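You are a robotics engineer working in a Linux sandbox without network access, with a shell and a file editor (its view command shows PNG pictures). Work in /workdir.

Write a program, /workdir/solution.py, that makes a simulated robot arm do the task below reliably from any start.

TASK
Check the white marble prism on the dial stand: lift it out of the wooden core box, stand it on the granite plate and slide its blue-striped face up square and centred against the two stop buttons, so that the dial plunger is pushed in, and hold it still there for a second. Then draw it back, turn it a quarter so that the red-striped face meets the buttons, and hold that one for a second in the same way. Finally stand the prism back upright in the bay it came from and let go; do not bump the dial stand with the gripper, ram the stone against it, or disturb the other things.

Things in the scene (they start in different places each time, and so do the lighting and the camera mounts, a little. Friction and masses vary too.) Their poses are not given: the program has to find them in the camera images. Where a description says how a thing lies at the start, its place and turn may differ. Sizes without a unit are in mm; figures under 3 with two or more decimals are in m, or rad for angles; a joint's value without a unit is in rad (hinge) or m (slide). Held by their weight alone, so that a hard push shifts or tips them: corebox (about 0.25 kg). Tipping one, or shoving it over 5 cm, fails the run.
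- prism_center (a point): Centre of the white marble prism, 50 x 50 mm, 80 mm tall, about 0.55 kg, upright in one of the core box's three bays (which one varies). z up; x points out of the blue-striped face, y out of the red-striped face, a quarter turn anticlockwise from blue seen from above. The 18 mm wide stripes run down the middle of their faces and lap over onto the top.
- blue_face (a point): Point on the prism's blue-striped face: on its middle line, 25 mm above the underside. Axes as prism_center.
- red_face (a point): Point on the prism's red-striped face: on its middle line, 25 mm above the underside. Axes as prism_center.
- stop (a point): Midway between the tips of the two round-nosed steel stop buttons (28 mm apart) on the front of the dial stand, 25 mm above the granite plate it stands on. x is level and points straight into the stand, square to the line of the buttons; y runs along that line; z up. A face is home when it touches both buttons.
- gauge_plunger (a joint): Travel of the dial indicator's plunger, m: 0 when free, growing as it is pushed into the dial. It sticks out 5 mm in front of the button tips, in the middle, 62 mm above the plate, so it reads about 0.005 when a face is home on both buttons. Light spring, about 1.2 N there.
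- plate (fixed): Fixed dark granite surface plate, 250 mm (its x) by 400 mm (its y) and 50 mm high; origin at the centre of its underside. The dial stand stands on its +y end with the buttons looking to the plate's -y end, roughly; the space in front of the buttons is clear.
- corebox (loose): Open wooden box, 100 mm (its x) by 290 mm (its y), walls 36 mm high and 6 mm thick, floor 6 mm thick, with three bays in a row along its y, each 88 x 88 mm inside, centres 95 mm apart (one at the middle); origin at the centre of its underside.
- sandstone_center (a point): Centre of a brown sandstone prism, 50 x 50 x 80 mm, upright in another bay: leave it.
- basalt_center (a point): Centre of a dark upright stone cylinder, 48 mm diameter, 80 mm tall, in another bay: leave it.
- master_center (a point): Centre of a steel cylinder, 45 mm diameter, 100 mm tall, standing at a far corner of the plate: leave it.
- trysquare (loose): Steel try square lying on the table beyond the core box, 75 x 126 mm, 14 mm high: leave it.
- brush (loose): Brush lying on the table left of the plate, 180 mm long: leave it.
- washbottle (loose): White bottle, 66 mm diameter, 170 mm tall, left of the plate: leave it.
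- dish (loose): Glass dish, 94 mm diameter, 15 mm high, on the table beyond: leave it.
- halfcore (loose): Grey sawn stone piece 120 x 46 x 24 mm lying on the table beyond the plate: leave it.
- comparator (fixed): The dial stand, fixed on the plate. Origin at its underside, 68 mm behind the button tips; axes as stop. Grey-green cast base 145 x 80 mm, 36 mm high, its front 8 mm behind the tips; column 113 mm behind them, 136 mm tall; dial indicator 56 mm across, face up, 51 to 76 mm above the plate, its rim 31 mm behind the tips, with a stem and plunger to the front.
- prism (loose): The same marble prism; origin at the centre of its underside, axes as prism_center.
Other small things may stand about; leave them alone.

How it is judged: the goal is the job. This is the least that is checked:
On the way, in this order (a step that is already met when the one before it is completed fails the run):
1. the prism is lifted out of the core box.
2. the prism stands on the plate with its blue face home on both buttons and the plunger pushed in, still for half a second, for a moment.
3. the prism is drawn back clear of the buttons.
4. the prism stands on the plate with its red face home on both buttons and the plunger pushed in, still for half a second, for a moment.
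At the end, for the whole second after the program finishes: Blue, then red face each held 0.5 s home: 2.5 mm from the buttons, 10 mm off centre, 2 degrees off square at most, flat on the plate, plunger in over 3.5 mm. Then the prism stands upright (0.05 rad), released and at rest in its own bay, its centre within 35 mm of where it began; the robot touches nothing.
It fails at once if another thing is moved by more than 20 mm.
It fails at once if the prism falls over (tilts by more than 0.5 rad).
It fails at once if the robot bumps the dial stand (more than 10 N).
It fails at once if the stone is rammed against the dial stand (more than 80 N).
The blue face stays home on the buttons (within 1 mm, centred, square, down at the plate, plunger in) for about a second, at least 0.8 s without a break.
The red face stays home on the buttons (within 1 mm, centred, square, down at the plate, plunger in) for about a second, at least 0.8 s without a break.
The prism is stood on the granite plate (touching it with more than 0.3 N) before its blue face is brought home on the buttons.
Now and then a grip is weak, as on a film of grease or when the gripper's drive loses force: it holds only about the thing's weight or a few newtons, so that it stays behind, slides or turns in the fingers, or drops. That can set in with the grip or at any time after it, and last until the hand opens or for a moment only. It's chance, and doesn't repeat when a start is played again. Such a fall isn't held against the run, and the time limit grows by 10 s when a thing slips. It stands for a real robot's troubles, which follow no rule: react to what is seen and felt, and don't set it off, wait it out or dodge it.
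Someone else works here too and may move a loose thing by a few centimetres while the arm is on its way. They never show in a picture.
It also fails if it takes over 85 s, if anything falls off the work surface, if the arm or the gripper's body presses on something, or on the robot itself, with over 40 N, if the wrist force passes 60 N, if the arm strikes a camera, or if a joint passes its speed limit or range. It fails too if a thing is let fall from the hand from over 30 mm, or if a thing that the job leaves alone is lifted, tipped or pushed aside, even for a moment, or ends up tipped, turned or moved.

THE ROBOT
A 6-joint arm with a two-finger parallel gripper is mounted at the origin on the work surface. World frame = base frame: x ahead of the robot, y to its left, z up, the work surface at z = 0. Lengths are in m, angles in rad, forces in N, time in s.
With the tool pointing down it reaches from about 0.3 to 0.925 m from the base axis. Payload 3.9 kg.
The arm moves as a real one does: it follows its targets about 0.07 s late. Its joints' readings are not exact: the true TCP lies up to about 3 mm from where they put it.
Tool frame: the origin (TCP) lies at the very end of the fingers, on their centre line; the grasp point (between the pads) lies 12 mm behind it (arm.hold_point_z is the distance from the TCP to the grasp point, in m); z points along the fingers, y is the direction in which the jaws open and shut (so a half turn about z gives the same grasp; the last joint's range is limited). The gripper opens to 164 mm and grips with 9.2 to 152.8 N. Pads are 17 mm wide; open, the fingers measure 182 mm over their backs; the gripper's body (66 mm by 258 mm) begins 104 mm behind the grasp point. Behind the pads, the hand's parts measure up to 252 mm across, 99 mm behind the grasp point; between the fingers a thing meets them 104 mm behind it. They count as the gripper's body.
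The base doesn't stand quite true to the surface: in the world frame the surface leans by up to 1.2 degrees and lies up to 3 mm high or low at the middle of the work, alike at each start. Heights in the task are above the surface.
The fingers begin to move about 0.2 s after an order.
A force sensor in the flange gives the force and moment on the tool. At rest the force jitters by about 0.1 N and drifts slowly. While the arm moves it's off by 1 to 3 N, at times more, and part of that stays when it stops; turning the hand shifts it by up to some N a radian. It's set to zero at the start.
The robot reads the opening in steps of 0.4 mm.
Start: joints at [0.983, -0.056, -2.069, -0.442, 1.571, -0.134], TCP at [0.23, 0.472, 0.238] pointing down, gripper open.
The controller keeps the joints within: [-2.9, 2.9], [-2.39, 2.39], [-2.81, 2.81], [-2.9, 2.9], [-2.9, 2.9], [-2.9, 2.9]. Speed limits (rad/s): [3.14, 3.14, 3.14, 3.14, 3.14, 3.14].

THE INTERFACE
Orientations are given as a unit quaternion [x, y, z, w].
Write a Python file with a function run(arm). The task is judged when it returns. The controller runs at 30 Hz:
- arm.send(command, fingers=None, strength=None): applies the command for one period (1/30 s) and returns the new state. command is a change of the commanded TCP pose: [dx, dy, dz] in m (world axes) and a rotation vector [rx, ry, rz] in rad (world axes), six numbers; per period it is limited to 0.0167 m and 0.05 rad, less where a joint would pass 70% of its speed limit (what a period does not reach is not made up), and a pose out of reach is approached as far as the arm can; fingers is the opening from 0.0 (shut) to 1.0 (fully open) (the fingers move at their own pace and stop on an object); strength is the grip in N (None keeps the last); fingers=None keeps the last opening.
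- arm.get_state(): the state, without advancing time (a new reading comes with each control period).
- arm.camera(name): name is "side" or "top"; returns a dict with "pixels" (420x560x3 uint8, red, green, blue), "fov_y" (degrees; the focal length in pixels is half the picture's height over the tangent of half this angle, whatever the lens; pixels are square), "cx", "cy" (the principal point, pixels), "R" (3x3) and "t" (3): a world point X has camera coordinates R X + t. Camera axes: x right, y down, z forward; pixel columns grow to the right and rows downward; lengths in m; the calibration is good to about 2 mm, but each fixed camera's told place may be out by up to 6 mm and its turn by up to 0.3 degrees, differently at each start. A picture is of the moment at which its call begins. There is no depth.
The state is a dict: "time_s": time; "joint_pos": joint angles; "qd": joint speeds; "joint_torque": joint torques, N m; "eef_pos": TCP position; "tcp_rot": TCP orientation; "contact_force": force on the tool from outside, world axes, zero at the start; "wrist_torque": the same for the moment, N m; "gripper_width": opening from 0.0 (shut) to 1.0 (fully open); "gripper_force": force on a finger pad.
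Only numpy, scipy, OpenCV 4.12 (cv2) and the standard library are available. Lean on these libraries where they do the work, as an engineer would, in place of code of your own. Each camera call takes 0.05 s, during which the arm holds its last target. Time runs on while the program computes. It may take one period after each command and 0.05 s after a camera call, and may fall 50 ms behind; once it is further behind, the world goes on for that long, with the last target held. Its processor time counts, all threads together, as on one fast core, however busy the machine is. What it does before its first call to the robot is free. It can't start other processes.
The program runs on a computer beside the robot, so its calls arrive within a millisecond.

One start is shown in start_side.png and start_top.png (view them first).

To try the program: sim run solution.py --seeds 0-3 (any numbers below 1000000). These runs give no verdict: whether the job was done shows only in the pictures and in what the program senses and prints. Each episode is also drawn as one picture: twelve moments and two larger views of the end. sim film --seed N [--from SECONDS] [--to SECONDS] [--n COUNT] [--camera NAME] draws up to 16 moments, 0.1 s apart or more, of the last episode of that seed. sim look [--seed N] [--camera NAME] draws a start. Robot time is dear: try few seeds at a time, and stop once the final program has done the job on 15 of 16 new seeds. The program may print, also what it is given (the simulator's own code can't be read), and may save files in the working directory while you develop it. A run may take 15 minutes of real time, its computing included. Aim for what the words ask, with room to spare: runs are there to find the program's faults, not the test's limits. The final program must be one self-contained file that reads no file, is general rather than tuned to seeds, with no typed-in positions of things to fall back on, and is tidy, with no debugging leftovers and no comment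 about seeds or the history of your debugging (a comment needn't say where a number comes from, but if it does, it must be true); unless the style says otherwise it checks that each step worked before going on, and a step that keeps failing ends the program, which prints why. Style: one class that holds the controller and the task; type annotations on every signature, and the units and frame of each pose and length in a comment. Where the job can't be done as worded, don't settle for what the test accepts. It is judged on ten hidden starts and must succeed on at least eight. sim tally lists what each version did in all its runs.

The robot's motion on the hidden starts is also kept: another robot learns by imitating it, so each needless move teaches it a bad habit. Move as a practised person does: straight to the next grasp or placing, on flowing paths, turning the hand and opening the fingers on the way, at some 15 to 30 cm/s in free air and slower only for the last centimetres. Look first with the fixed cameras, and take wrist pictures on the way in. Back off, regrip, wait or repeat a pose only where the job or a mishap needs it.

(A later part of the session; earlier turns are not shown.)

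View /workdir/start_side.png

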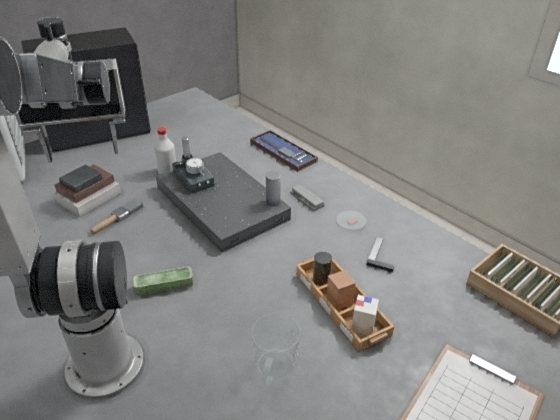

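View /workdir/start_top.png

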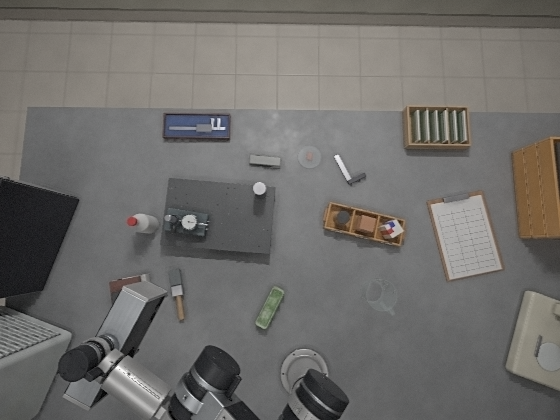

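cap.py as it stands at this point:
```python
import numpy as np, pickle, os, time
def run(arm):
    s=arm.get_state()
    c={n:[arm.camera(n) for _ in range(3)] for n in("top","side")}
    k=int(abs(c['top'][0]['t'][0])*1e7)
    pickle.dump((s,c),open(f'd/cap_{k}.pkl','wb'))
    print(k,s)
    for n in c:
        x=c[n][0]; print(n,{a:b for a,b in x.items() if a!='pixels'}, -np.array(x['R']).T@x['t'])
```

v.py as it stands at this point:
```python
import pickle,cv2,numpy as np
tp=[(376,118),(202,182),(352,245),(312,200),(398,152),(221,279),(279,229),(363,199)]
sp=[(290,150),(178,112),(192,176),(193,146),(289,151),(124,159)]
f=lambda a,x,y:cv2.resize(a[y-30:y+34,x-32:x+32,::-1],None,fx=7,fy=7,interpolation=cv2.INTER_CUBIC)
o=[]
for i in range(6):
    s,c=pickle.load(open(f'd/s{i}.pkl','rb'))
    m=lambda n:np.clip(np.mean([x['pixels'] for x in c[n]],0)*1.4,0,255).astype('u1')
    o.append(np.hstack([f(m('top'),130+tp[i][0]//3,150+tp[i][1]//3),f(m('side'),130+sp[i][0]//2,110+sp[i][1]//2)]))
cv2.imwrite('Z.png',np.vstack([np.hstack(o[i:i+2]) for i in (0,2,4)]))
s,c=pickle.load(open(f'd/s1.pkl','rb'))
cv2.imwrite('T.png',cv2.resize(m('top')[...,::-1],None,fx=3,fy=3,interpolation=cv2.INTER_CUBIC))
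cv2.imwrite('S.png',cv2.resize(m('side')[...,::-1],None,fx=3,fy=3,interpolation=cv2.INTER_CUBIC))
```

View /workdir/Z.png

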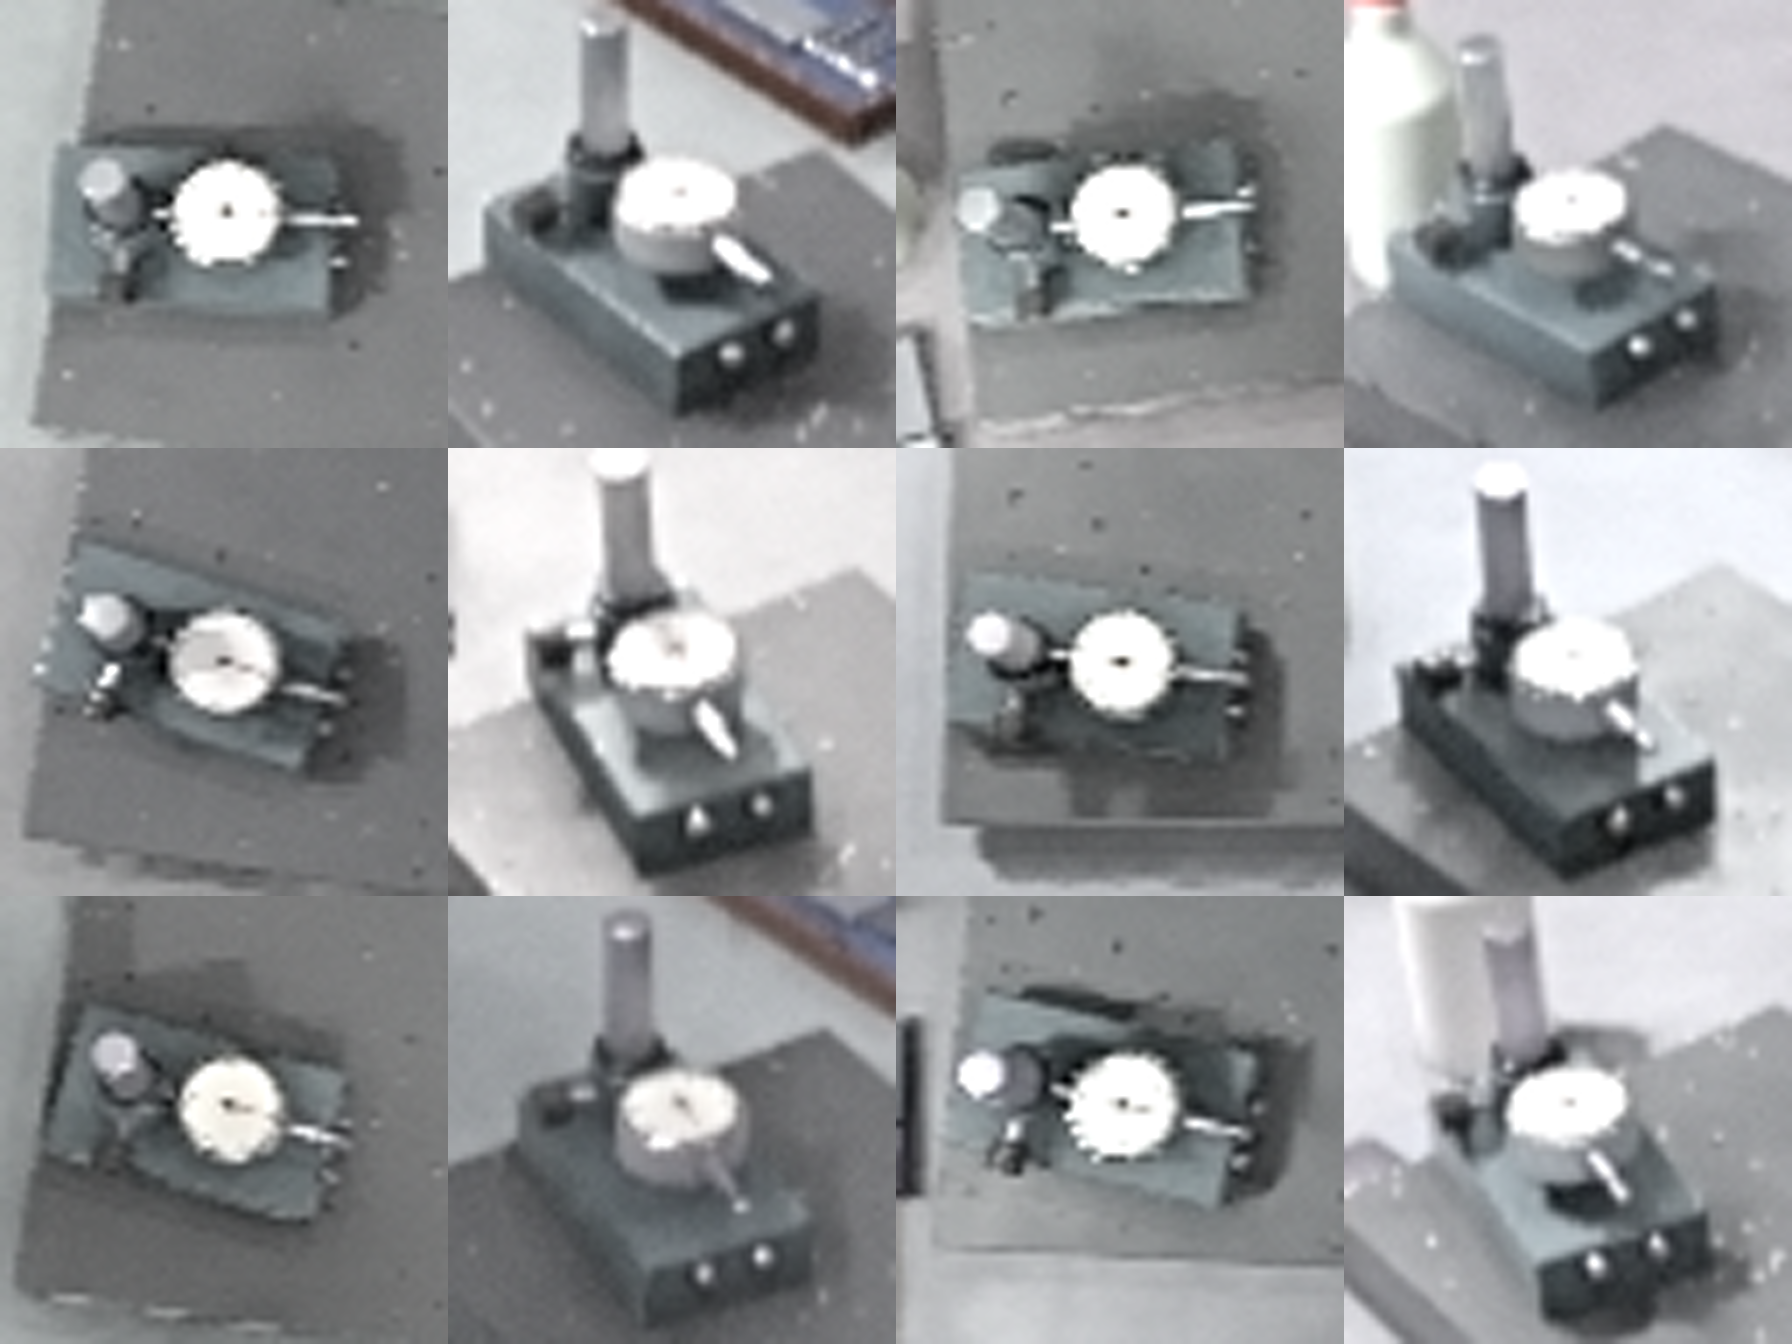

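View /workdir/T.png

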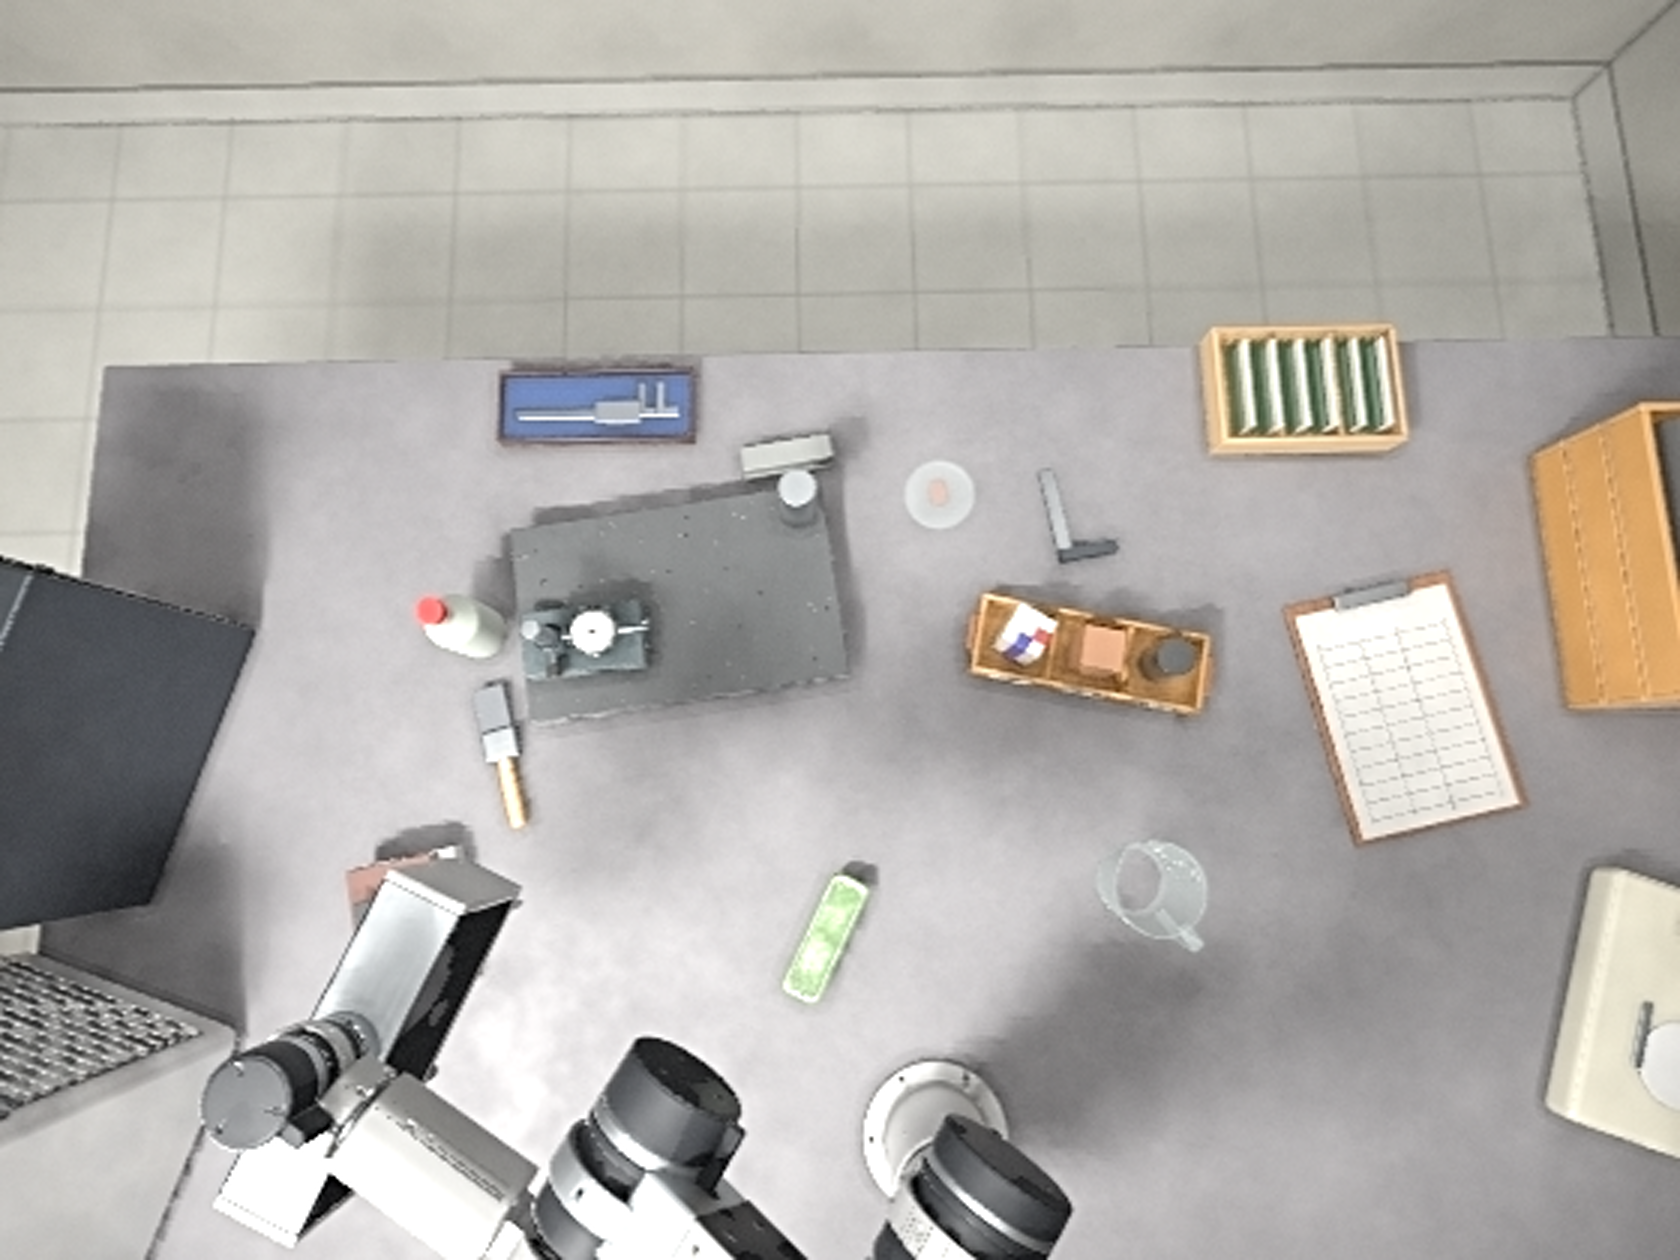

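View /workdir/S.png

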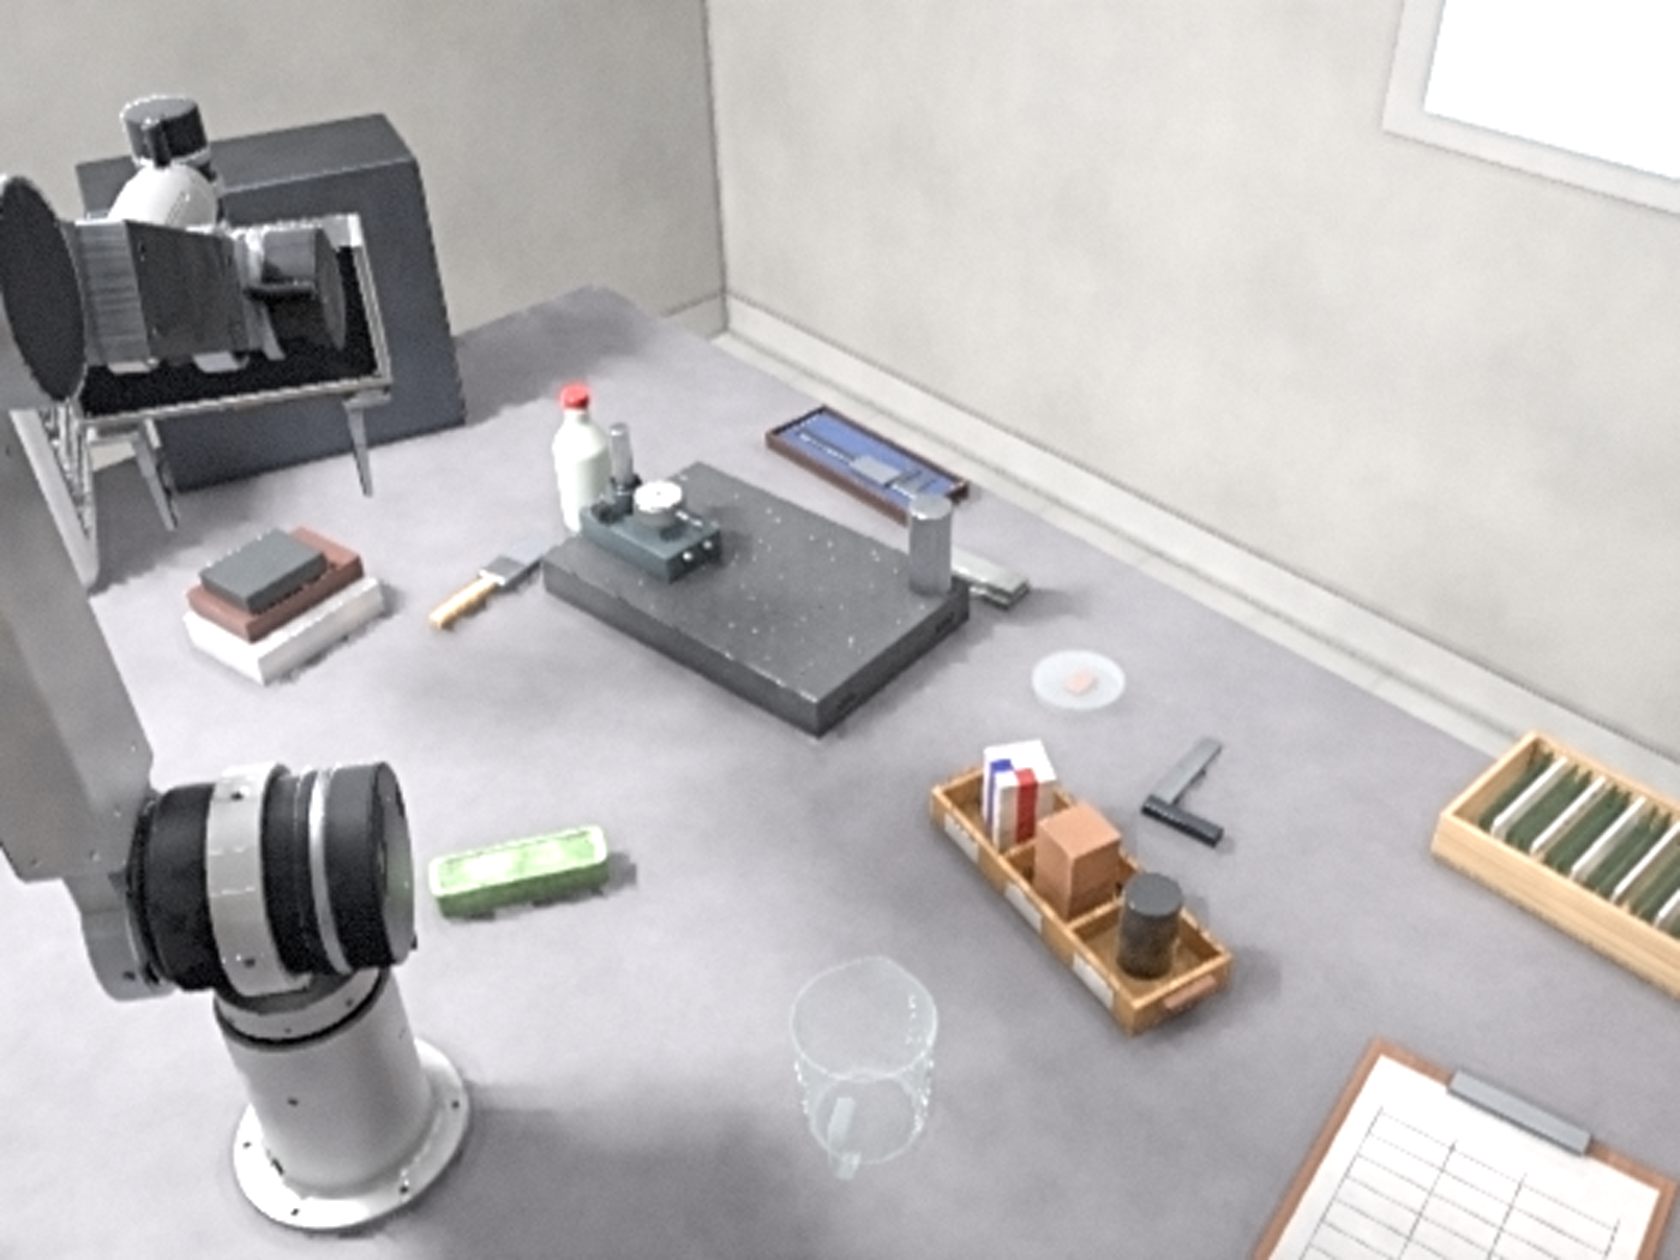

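```bash
cd /workdir; cat > cap.py <<'E'
import numpy as np, pickle
def run(arm):
    s=arm.get_state()
    c={n:[arm.camera(n)] for n in("top","side")}
    k=int(abs(c['top'][0]['t'][0])*1e7)
    pickle.dump((s,c),open(f'd/cap_{k}.pkl','wb'))
    print("KEY",k)
E
i=8; for k in $(sim run cap.py --seeds 8-23 | awk '/KEY/{print $2}'); do mv d/cap_$k.pkl d/s$i.pkl; i=$((i+1)); done; ls d
cat > vis.py <<'E'
from __future__ import annotations
from typing import Any, Callable, NamedTuple
import cv2, numpy as np
from scipy.spatial.transform import Rotation
Array=np.ndarray
UP=np.array([0.,0.,1.])
SLOPE=np.zeros(2); Z0=0.0
def surface(xy): return Z0+ (np.asarray(xy)[...,:2]-[0.55,0])@SLOPE
def lean(): return Rotation.from_rotvec([SLOPE[1],-SLOPE[0],0]).as_matrix()
def place(poses,height,pts):
    poses=np.atleast_2d(poses)
    c,s=np.cos(poses[:,2:3]),np.sin(poses[:,2:3])
    x=c*pts[:,0]-s*pts[:,1]; y=s*pts[:,0]+c*pts[:,1]
    loc=np.stack([x,y,np.broadcast_to(pts[:,2],x.shape)],-1)
    o=np.c_[poses[:,:2],surface(poses)+height]
    return (loc.reshape(-1,3)@lean().T).reshape(loc.shape)+o[:,None]
class View:
    def __init__(s,shot):
        s.rgb=shot['pixels'].astype(np.float32); s.R=np.array(shot['R']); s.t=np.array(shot['t'])
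        s.f=s.rgb.shape[0]/2/np.tan(np.radians(shot['fov_y'])/2); s.c=np.array([shot['cx'],shot['cy']]); s.eye=-s.R.T@s.t
    def project(s,p):
        q=p.reshape(-1,3)@s.R.T+s.t
        return (q[:,:2]/q[:,2:]*s.f+s.c).reshape(*p.shape[:-1],2)
    def ground(s,px,h):
        d=s.R.T@np.r_[(np.asarray(px)-s.c)/s.f,1]
        k=(surface(s.eye)+h-s.eye[2])/(d[2]-d[:2]@SLOPE)
        return (s.eye+k*d)[:2]
def sample(img,px):
    return cv2.remap(img,px.astype(np.float32),None,cv2.INTER_LINEAR,borderMode=cv2.BORDER_REPLICATE)
# edges: (n,2,3) short segments
def line(a,b,step=0.012):
    a,b=np.array(a,float),np.array(b,float)
    p=np.linspace(a,b,max(1,round(np.linalg.norm(b-a)/step))+1)
    return np.stack([p[:-1],p[1:]],1)
def rect(x0,x1,y0,y1,z,step=.012):
    c=[(x0,y0,z),(x1,y0,z),(x1,y1,z),(x0,y1,z)]
    return np.concatenate([line(c[i-1],c[i],step) for i in range(4)])
def posts(xy,z0,z1,step=.012): return np.concatenate([line((x,y,z0),(x,y,z1),step) for x,y in xy])
def ring(x,r,z,n):
    a=np.linspace(0,2*np.pi,n+1); p=np.c_[x+r*np.cos(a),r*np.sin(a),np.full(n+1,z)]
    return np.stack([p[:-1],p[1:]],1)
def visible(view,pose,h,edges,solids):
    mid=edges.mean(1)
    eye=Rotation.from_euler('z',-pose[2]).apply(view.eye-[pose[0],pose[1],h])
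    d=eye-mid; ok=np.ones(len(mid),bool)
    for lo,hi in solids:
        a=(np.array(lo)+2e-4-mid)/d; b=(np.array(hi)-2e-4-mid)/d
        ok&=np.maximum(np.minimum(a,b).max(1),0)>np.maximum(a,b).min(1)
    return edges[ok]
def edge_score(view,poses,h,edges,soft):
    px=view.project(place(poses,h,edges.reshape(-1,3))).astype(np.float32)
    a,b=px[:,0::2],px[:,1::2]; t=b-a
    n=t[...,::-1]*np.float32([.7,-.7])/np.hypot(t[...,0],t[...,1])[...,None]
    d=sum(sample(view.rgb,a+k*t+n)-sample(view.rgb,a+k*t-n) for k in (1/6,.5,5/6))/3
    l=(d[...,0]+d[...,1]+d[...,2])/3
    m=np.sqrt(l*l+2*(d[...,0]-d[...,1])**2+2*(d[...,2]-d[...,1])**2*0.25)
    return np.log1p(m/soft).mean(1)
def grid(*ax): return np.stack(np.meshgrid(*ax,indexing='ij'),-1).reshape(-1,len(ax))
def climb(score,pose,step,rounds=5):
    G=grid(*[[0,-1,1]]*len(pose)); step=np.array(step,float)
    for _ in range(4*rounds):
        c=pose+G*step; s=score(c); i=s.argmax(); pose=c[i]
        if i==0:
            step/=2; rounds-=1
            if not rounds: break
    return pose,s[i]
P=dict(lap=.009,w=.025)
def prism_edges(z0):
    w=P['w'];l=P['lap'];s=.009
    return np.concatenate([rect(-w,w,-w,w,.08,.008),rect(l,w,-s,s,.08,.008)[[0,1,2,3,6,7]],rect(-s,s,l,w,.08,.008)[:6],
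      posts([(w,w),(w,-w),(-w,w),(-w,-w),(w,s),(w,-s),(s,w),(-s,w)],z0,.08,.01)])
def colours(view):
    r,g,b=cv2.split(view.rgb); tot=r+g+b+30
    blue=np.clip(((b-np.maximum(r,g))/tot-.03)*8,0,1)
    red=np.clip(((r-g-2*np.abs(g-b))/tot-.02)*8,0,1)
    lo=np.minimum(np.minimum(r,g),b); hi=np.maximum(np.maximum(r,g),b)
    white=np.clip((2*lo-hi)/np.median(g[::8,::8])-.5,0,1)
    return cv2.merge([blue,red,white])
def find_prism(view,h):
    C=colours(view); k=np.ones((7,7),'u1')
    both=cv2.dilate((C[...,0]>.5).astype('u1'),k)&cv2.dilate((C[...,1]>.4).astype('u1'),k)
    n,_,_,cen=cv2.connectedComponentsWithStats(both)
    pts=grid([-.017,0,.017],[-.017,0,.017],[.08]); W=np.tile([0,0,1/7],(9,1)); W[7]=[.5,0,0]; W[5]=[0,.5,0]
    best=(None,0)
    for c in cen[1:]:
        xy=view.ground(c,h+.08); a=np.arange(-.036,.037,.004)
        poses=grid(xy[0]+a,xy[1]+a,np.radians(np.arange(-180,180,15)))
        s=sample(C,view.project(place(poses,h,pts))).reshape(len(poses),-1)@W.ravel()/2
        if s.max()>best[1]: best=(poses[s.argmax()],s.max())
    return best
def fit_prism(view,pose,h,z0=.04):
    e=visible(view,pose,h,prism_edges(z0),[((-.025,-.025,0),(.025,.025,.08))])
    sc=lambda p:edge_score(view,p,h,e,30)
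    a=np.arange(-2,3)*.002; c=pose+grid(a,a,np.arange(-2,3)*.09)
    return climb(sc,c[sc(c).argmax()],[.001,.001,.04],4)
S=dict(x0=.008,x1=.153,w=.04,h=.036,dx=.059,dr=.027,dz=.076,cx=.113,cr=.011,cz=.136)
def stand_edges(view,pose):
    g=S;w=g['w']
    d=view.eye[:2]-pose[:2]; a=np.arctan2(d[1],d[0])-pose[2]; side=np.array([-np.sin(a),np.cos(a)])
    e=np.concatenate([rect(g['x0'],g['x1'],-w,w,g['h']),rect(g['x0'],g['x1'],-w,w,0),posts(grid([g['x0'],g['x1']],[-w,w]),0,g['h']),
      ring(g['dx'],g['dr'],g['dz'],20),ring(g['cx'],g['cr'],g['cz'],8),posts([[g['cx'],0]+k*g['cr']*side for k in(-1,1)],.09,.136),
      line((.004,.004,.062),(.03,.004,.062)),line((.004,-.004,.062),(.03,-.004,.062))])
    return visible(view,pose,.05,e,[((g['x0'],-w,0),(g['x1'],w,g['h'])),((.035,-.024,.051),(.083,.024,.072)),((.1,-.014,0),(.127,.014,.08)),((.106,-.007,0),(.12,.007,.13))])
def find_stand(view):
    r,g,b=cv2.split(view.rgb); lo=np.minimum(np.minimum(r,g),b)
    rad=.027*view.f/(view.eye[2]-.126)
    y,x=np.mgrid[-12:13,-12:13]; q=np.hypot(x,y)/rad
    i=(q<.9); o=(q>1.15)&(q<1.5)
    resp=cv2.filter2D(lo,-1,i/i.sum()-o/o.sum())
    pk=np.argwhere((resp==cv2.dilate(resp,np.ones((15,15))))&(resp>.4*resp.max()))
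    teal=np.clip(((g+b)/2-r)/(g+10),-.2,.2)
    ins=grid(np.linspace(.015,.145,10),[-.033,.033],[.036]); out=grid(np.linspace(.015,.145,10),[-.055,.055],[.036])
    res=[]
    for v,u in pk:
        xy=view.ground((u,v),.126); a=np.radians(np.arange(-180,180,3))
        poses=np.c_[xy[0]-.059*np.cos(a),xy[1]-.059*np.sin(a),a]
        s=(sample(teal,view.project(place(poses,.05,ins))).mean(1)-sample(teal,view.project(place(poses,.05,out))).mean(1))*resp[v,u]
        res.append((s.max(),poses[s.argmax()]))
    res.sort(key=lambda r:-r[0])
    return res[0][1],[round(float(r[0]),1) for r in res[:2]]
def fit_stand(view,pose,span):
    e=stand_edges(view,pose)-[.059,0,0]
    sc=lambda p:edge_score(view,p,.05,e,10)
    u=lambda p:np.array([np.cos(p[2]),np.sin(p[2]),0])*.059
    a=np.arange(-span,span+1e-6,.002); c=pose+u(pose)+grid(a,a,np.arange(-3,4)*.04)
    p,s=climb(sc,c[sc(c).argmax()],[.001,.001,.02],4)
    return p-u(p),s
def box_edges():
    return np.concatenate([rect(-.05,.05,-.145,.145,.036,.02)]+[rect(-.044,.044,y-.044,y+.044,.036,.02) for y in(-.095,0,.095)])
def wood(view):
    r,g,b=cv2.split(view.rgb)
    return np.clip((np.minimum(r-g,g-b)/(r+g+b+30)-.02)*16,0,1)
def find_box(view,prism):
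    Wd=wood(view); ins=rect(-.046,.046,-.141,.141,.036,.025).mean(1); out=rect(-.06,.06,-.158,.158,.036,.025).mean(1)
    a=np.arange(-.02,.021,.005); g=grid(a,a,np.radians(np.arange(-90,90,3)),[-.095,0,.095])
    poses=np.c_[prism[0]+g[:,0]+g[:,3]*np.sin(g[:,2]),prism[1]+g[:,1]-g[:,3]*np.cos(g[:,2]),g[:,2]]
    s=sample(Wd,view.project(place(poses,0,ins))).mean(1)-sample(Wd,view.project(place(poses,0,out))).mean(1)
    return poses[s.argmax()],s.max()
def fit_box(view,pose,span):
    e=box_edges(); sc=lambda p:edge_score(view,p,0,e,30)
    a=np.arange(-span,span+1e-6,.002); c=pose+grid(a,a,np.arange(-2,3)*.02)
    return climb(sc,c[sc(c).argmax()],[.001,.001,.01],3)
E
cat > tv.py <<'E'
from vis import *
import pickle,time
np.set_printoptions(precision=1,suppress=True,linewidth=200)
U=np.array([1e3,1e3,57.3])
def draw(v,pose,h,e,r):
    px=v.project(place(pose,h,e.reshape(-1,3)))[0]; c=np.round((px.max(0)+px.min(0))/2).astype(int)-r;k=300/(2*r)
    im=cv2.resize(cv2.getRectSubPix(v.rgb.astype('u1'),(2*r,2*r),tuple(c+r-.5))[...,::-1],(300,300),interpolation=cv2.INTER_CUBIC)
    for a,b in (((px-c+.5)*k-.5)*16).astype(int).reshape(-1,2,2): cv2.line(im,a,b,(0,255,0),1,cv2.LINE_AA,4)
    return im
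rows=[];R=[]
for i in range(24):
    s,c=pickle.load(open(f'd/s{i}.pkl','rb')); T,D=View(c['top'][0]),View(c['side'][0])
    t0=time.time()
    a,sa=find_prism(T,.006); b,sb=find_prism(D,.006); a,ea=fit_prism(T,a,.006); b,eb=fit_prism(D,b,.006);t1=time.time()
    s0,sc=find_stand(T); st,e1=fit_stand(T,s0,.004); sd,e2=fit_stand(D,st,.024);t2=time.time()
    b0,bs=find_box(T,a); bt,_=fit_box(T,b0,.008); bd,_=fit_box(D,bt+(b-a)*[1,1,0],.006);t3=time.time()
    rel=Rotation.from_euler('z',-bt[2]).apply(a-bt)
    print(i,a*U,(b-a)*U,np.array([sa,sb,ea,eb])*10,'| S',st*U,(sd-st)*U,sc,'| B',rel*U,(bd-bt)*U,f'{bs:.2f} {t1-t0:.2f} {t2-t1:.2f} {t3-t2:.2f}')
    R.append([a,b,st,sd,bt,bd])
    pe=lambda v,p:visible(v,p,.006,prism_edges(.04),[((-.025,-.025,0),(.025,.025,.08))])
    rows.append(np.hstack([draw(T,a,.006,pe(T,a),18),draw(D,b,.006,pe(D,b),24),draw(T,st,.05,stand_edges(T,st),30),draw(D,sd,.05,stand_edges(D,sd),34),draw(T,bt,0,box_edges(),48),draw(D,bd,0,box_edges(),70)]))
pickle.dump(np.array(R),open('R.pkl','wb'))
cv2.imwrite('Z.png',np.vstack(rows[:6]))
E
OMP_NUM_THREADS=1 python3 tv.py
```

View /workdir/Z.png

```text
s0.pkl
s1.pkl
s10.pkl
s11.pkl
s12.pkl
s13.pkl
s14.pkl
s15.pkl
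s16.pkl
s17.pkl
s18.pkl
s19.pkl
s2.pkl
s20.pkl
s21.pkl
s22.pkl
s23.pkl
s3.pkl
s4.pkl
s5.pkl
s6.pkl
s7.pkl
s8.pkl
s9.pkl
0 [ 406.7 -264.7   79.4] [-11.   -6.6  -2.1] [ 9.3  9.3 11.4  8.9] | S [663.4 121.4  86.7] [-13.7  -5.9  -1. ] [5.2, 2.8] | B [-2.4  1.  68.7] [-9.5 -7.3 -0.1] 0.70 0.08 0.27 0.12
1 [ 590.1 -118.9  148. ] [ -0.9 -18.1   0.6] [ 9.3  9.7 11.3  9.4] | S [597.6 340.6  95.3] [  1.4 -16.6  -0.6] [5.9, 2.0] | B [  5.5  86.9 159.9] [ -0.7 -18.8  -0.3] 0.69 0.05 0.25 0.10
2 [ 501.4 -376.4   80.7] [-1.3  4.4 -1.6] [ 9.6  9.6 11.1  8.9] | S [501.3 155.2  73.3] [-1.1  8.2 -1. ] [4.7, 1.8] | B [  3.8 -98.   79.2] [-0.3  3.9  0. ] 0.63 0.04 0.16 0.09
Traceback (most recent call last):
  File "/workdir/tv.py", line 14, in <module>
    a,sa=find_prism(T,.006); b,sb=find_prism(D,.006); a,ea=fit_prism(T,a,.006); b,eb=fit_prism(D,b,.006);t1=time.time()
                                                                                     ~~~~~~~~~^^^^^^^^^^
  File "/workdir/vis.py", line 92, in fit_prism
    e=visible(view,pose,h,prism_edges(z0),[((-.025,-.025,0),(.025,.025,.08))])
  File "/workdir/vis.py", line 44, in visible
    eye=Rotation.from_euler('z',-pose[2]).apply(view.eye-[pose[0],pose[1],h])
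                                 ~~~~^^^
TypeError: 'NoneType' object is not subscriptable
```

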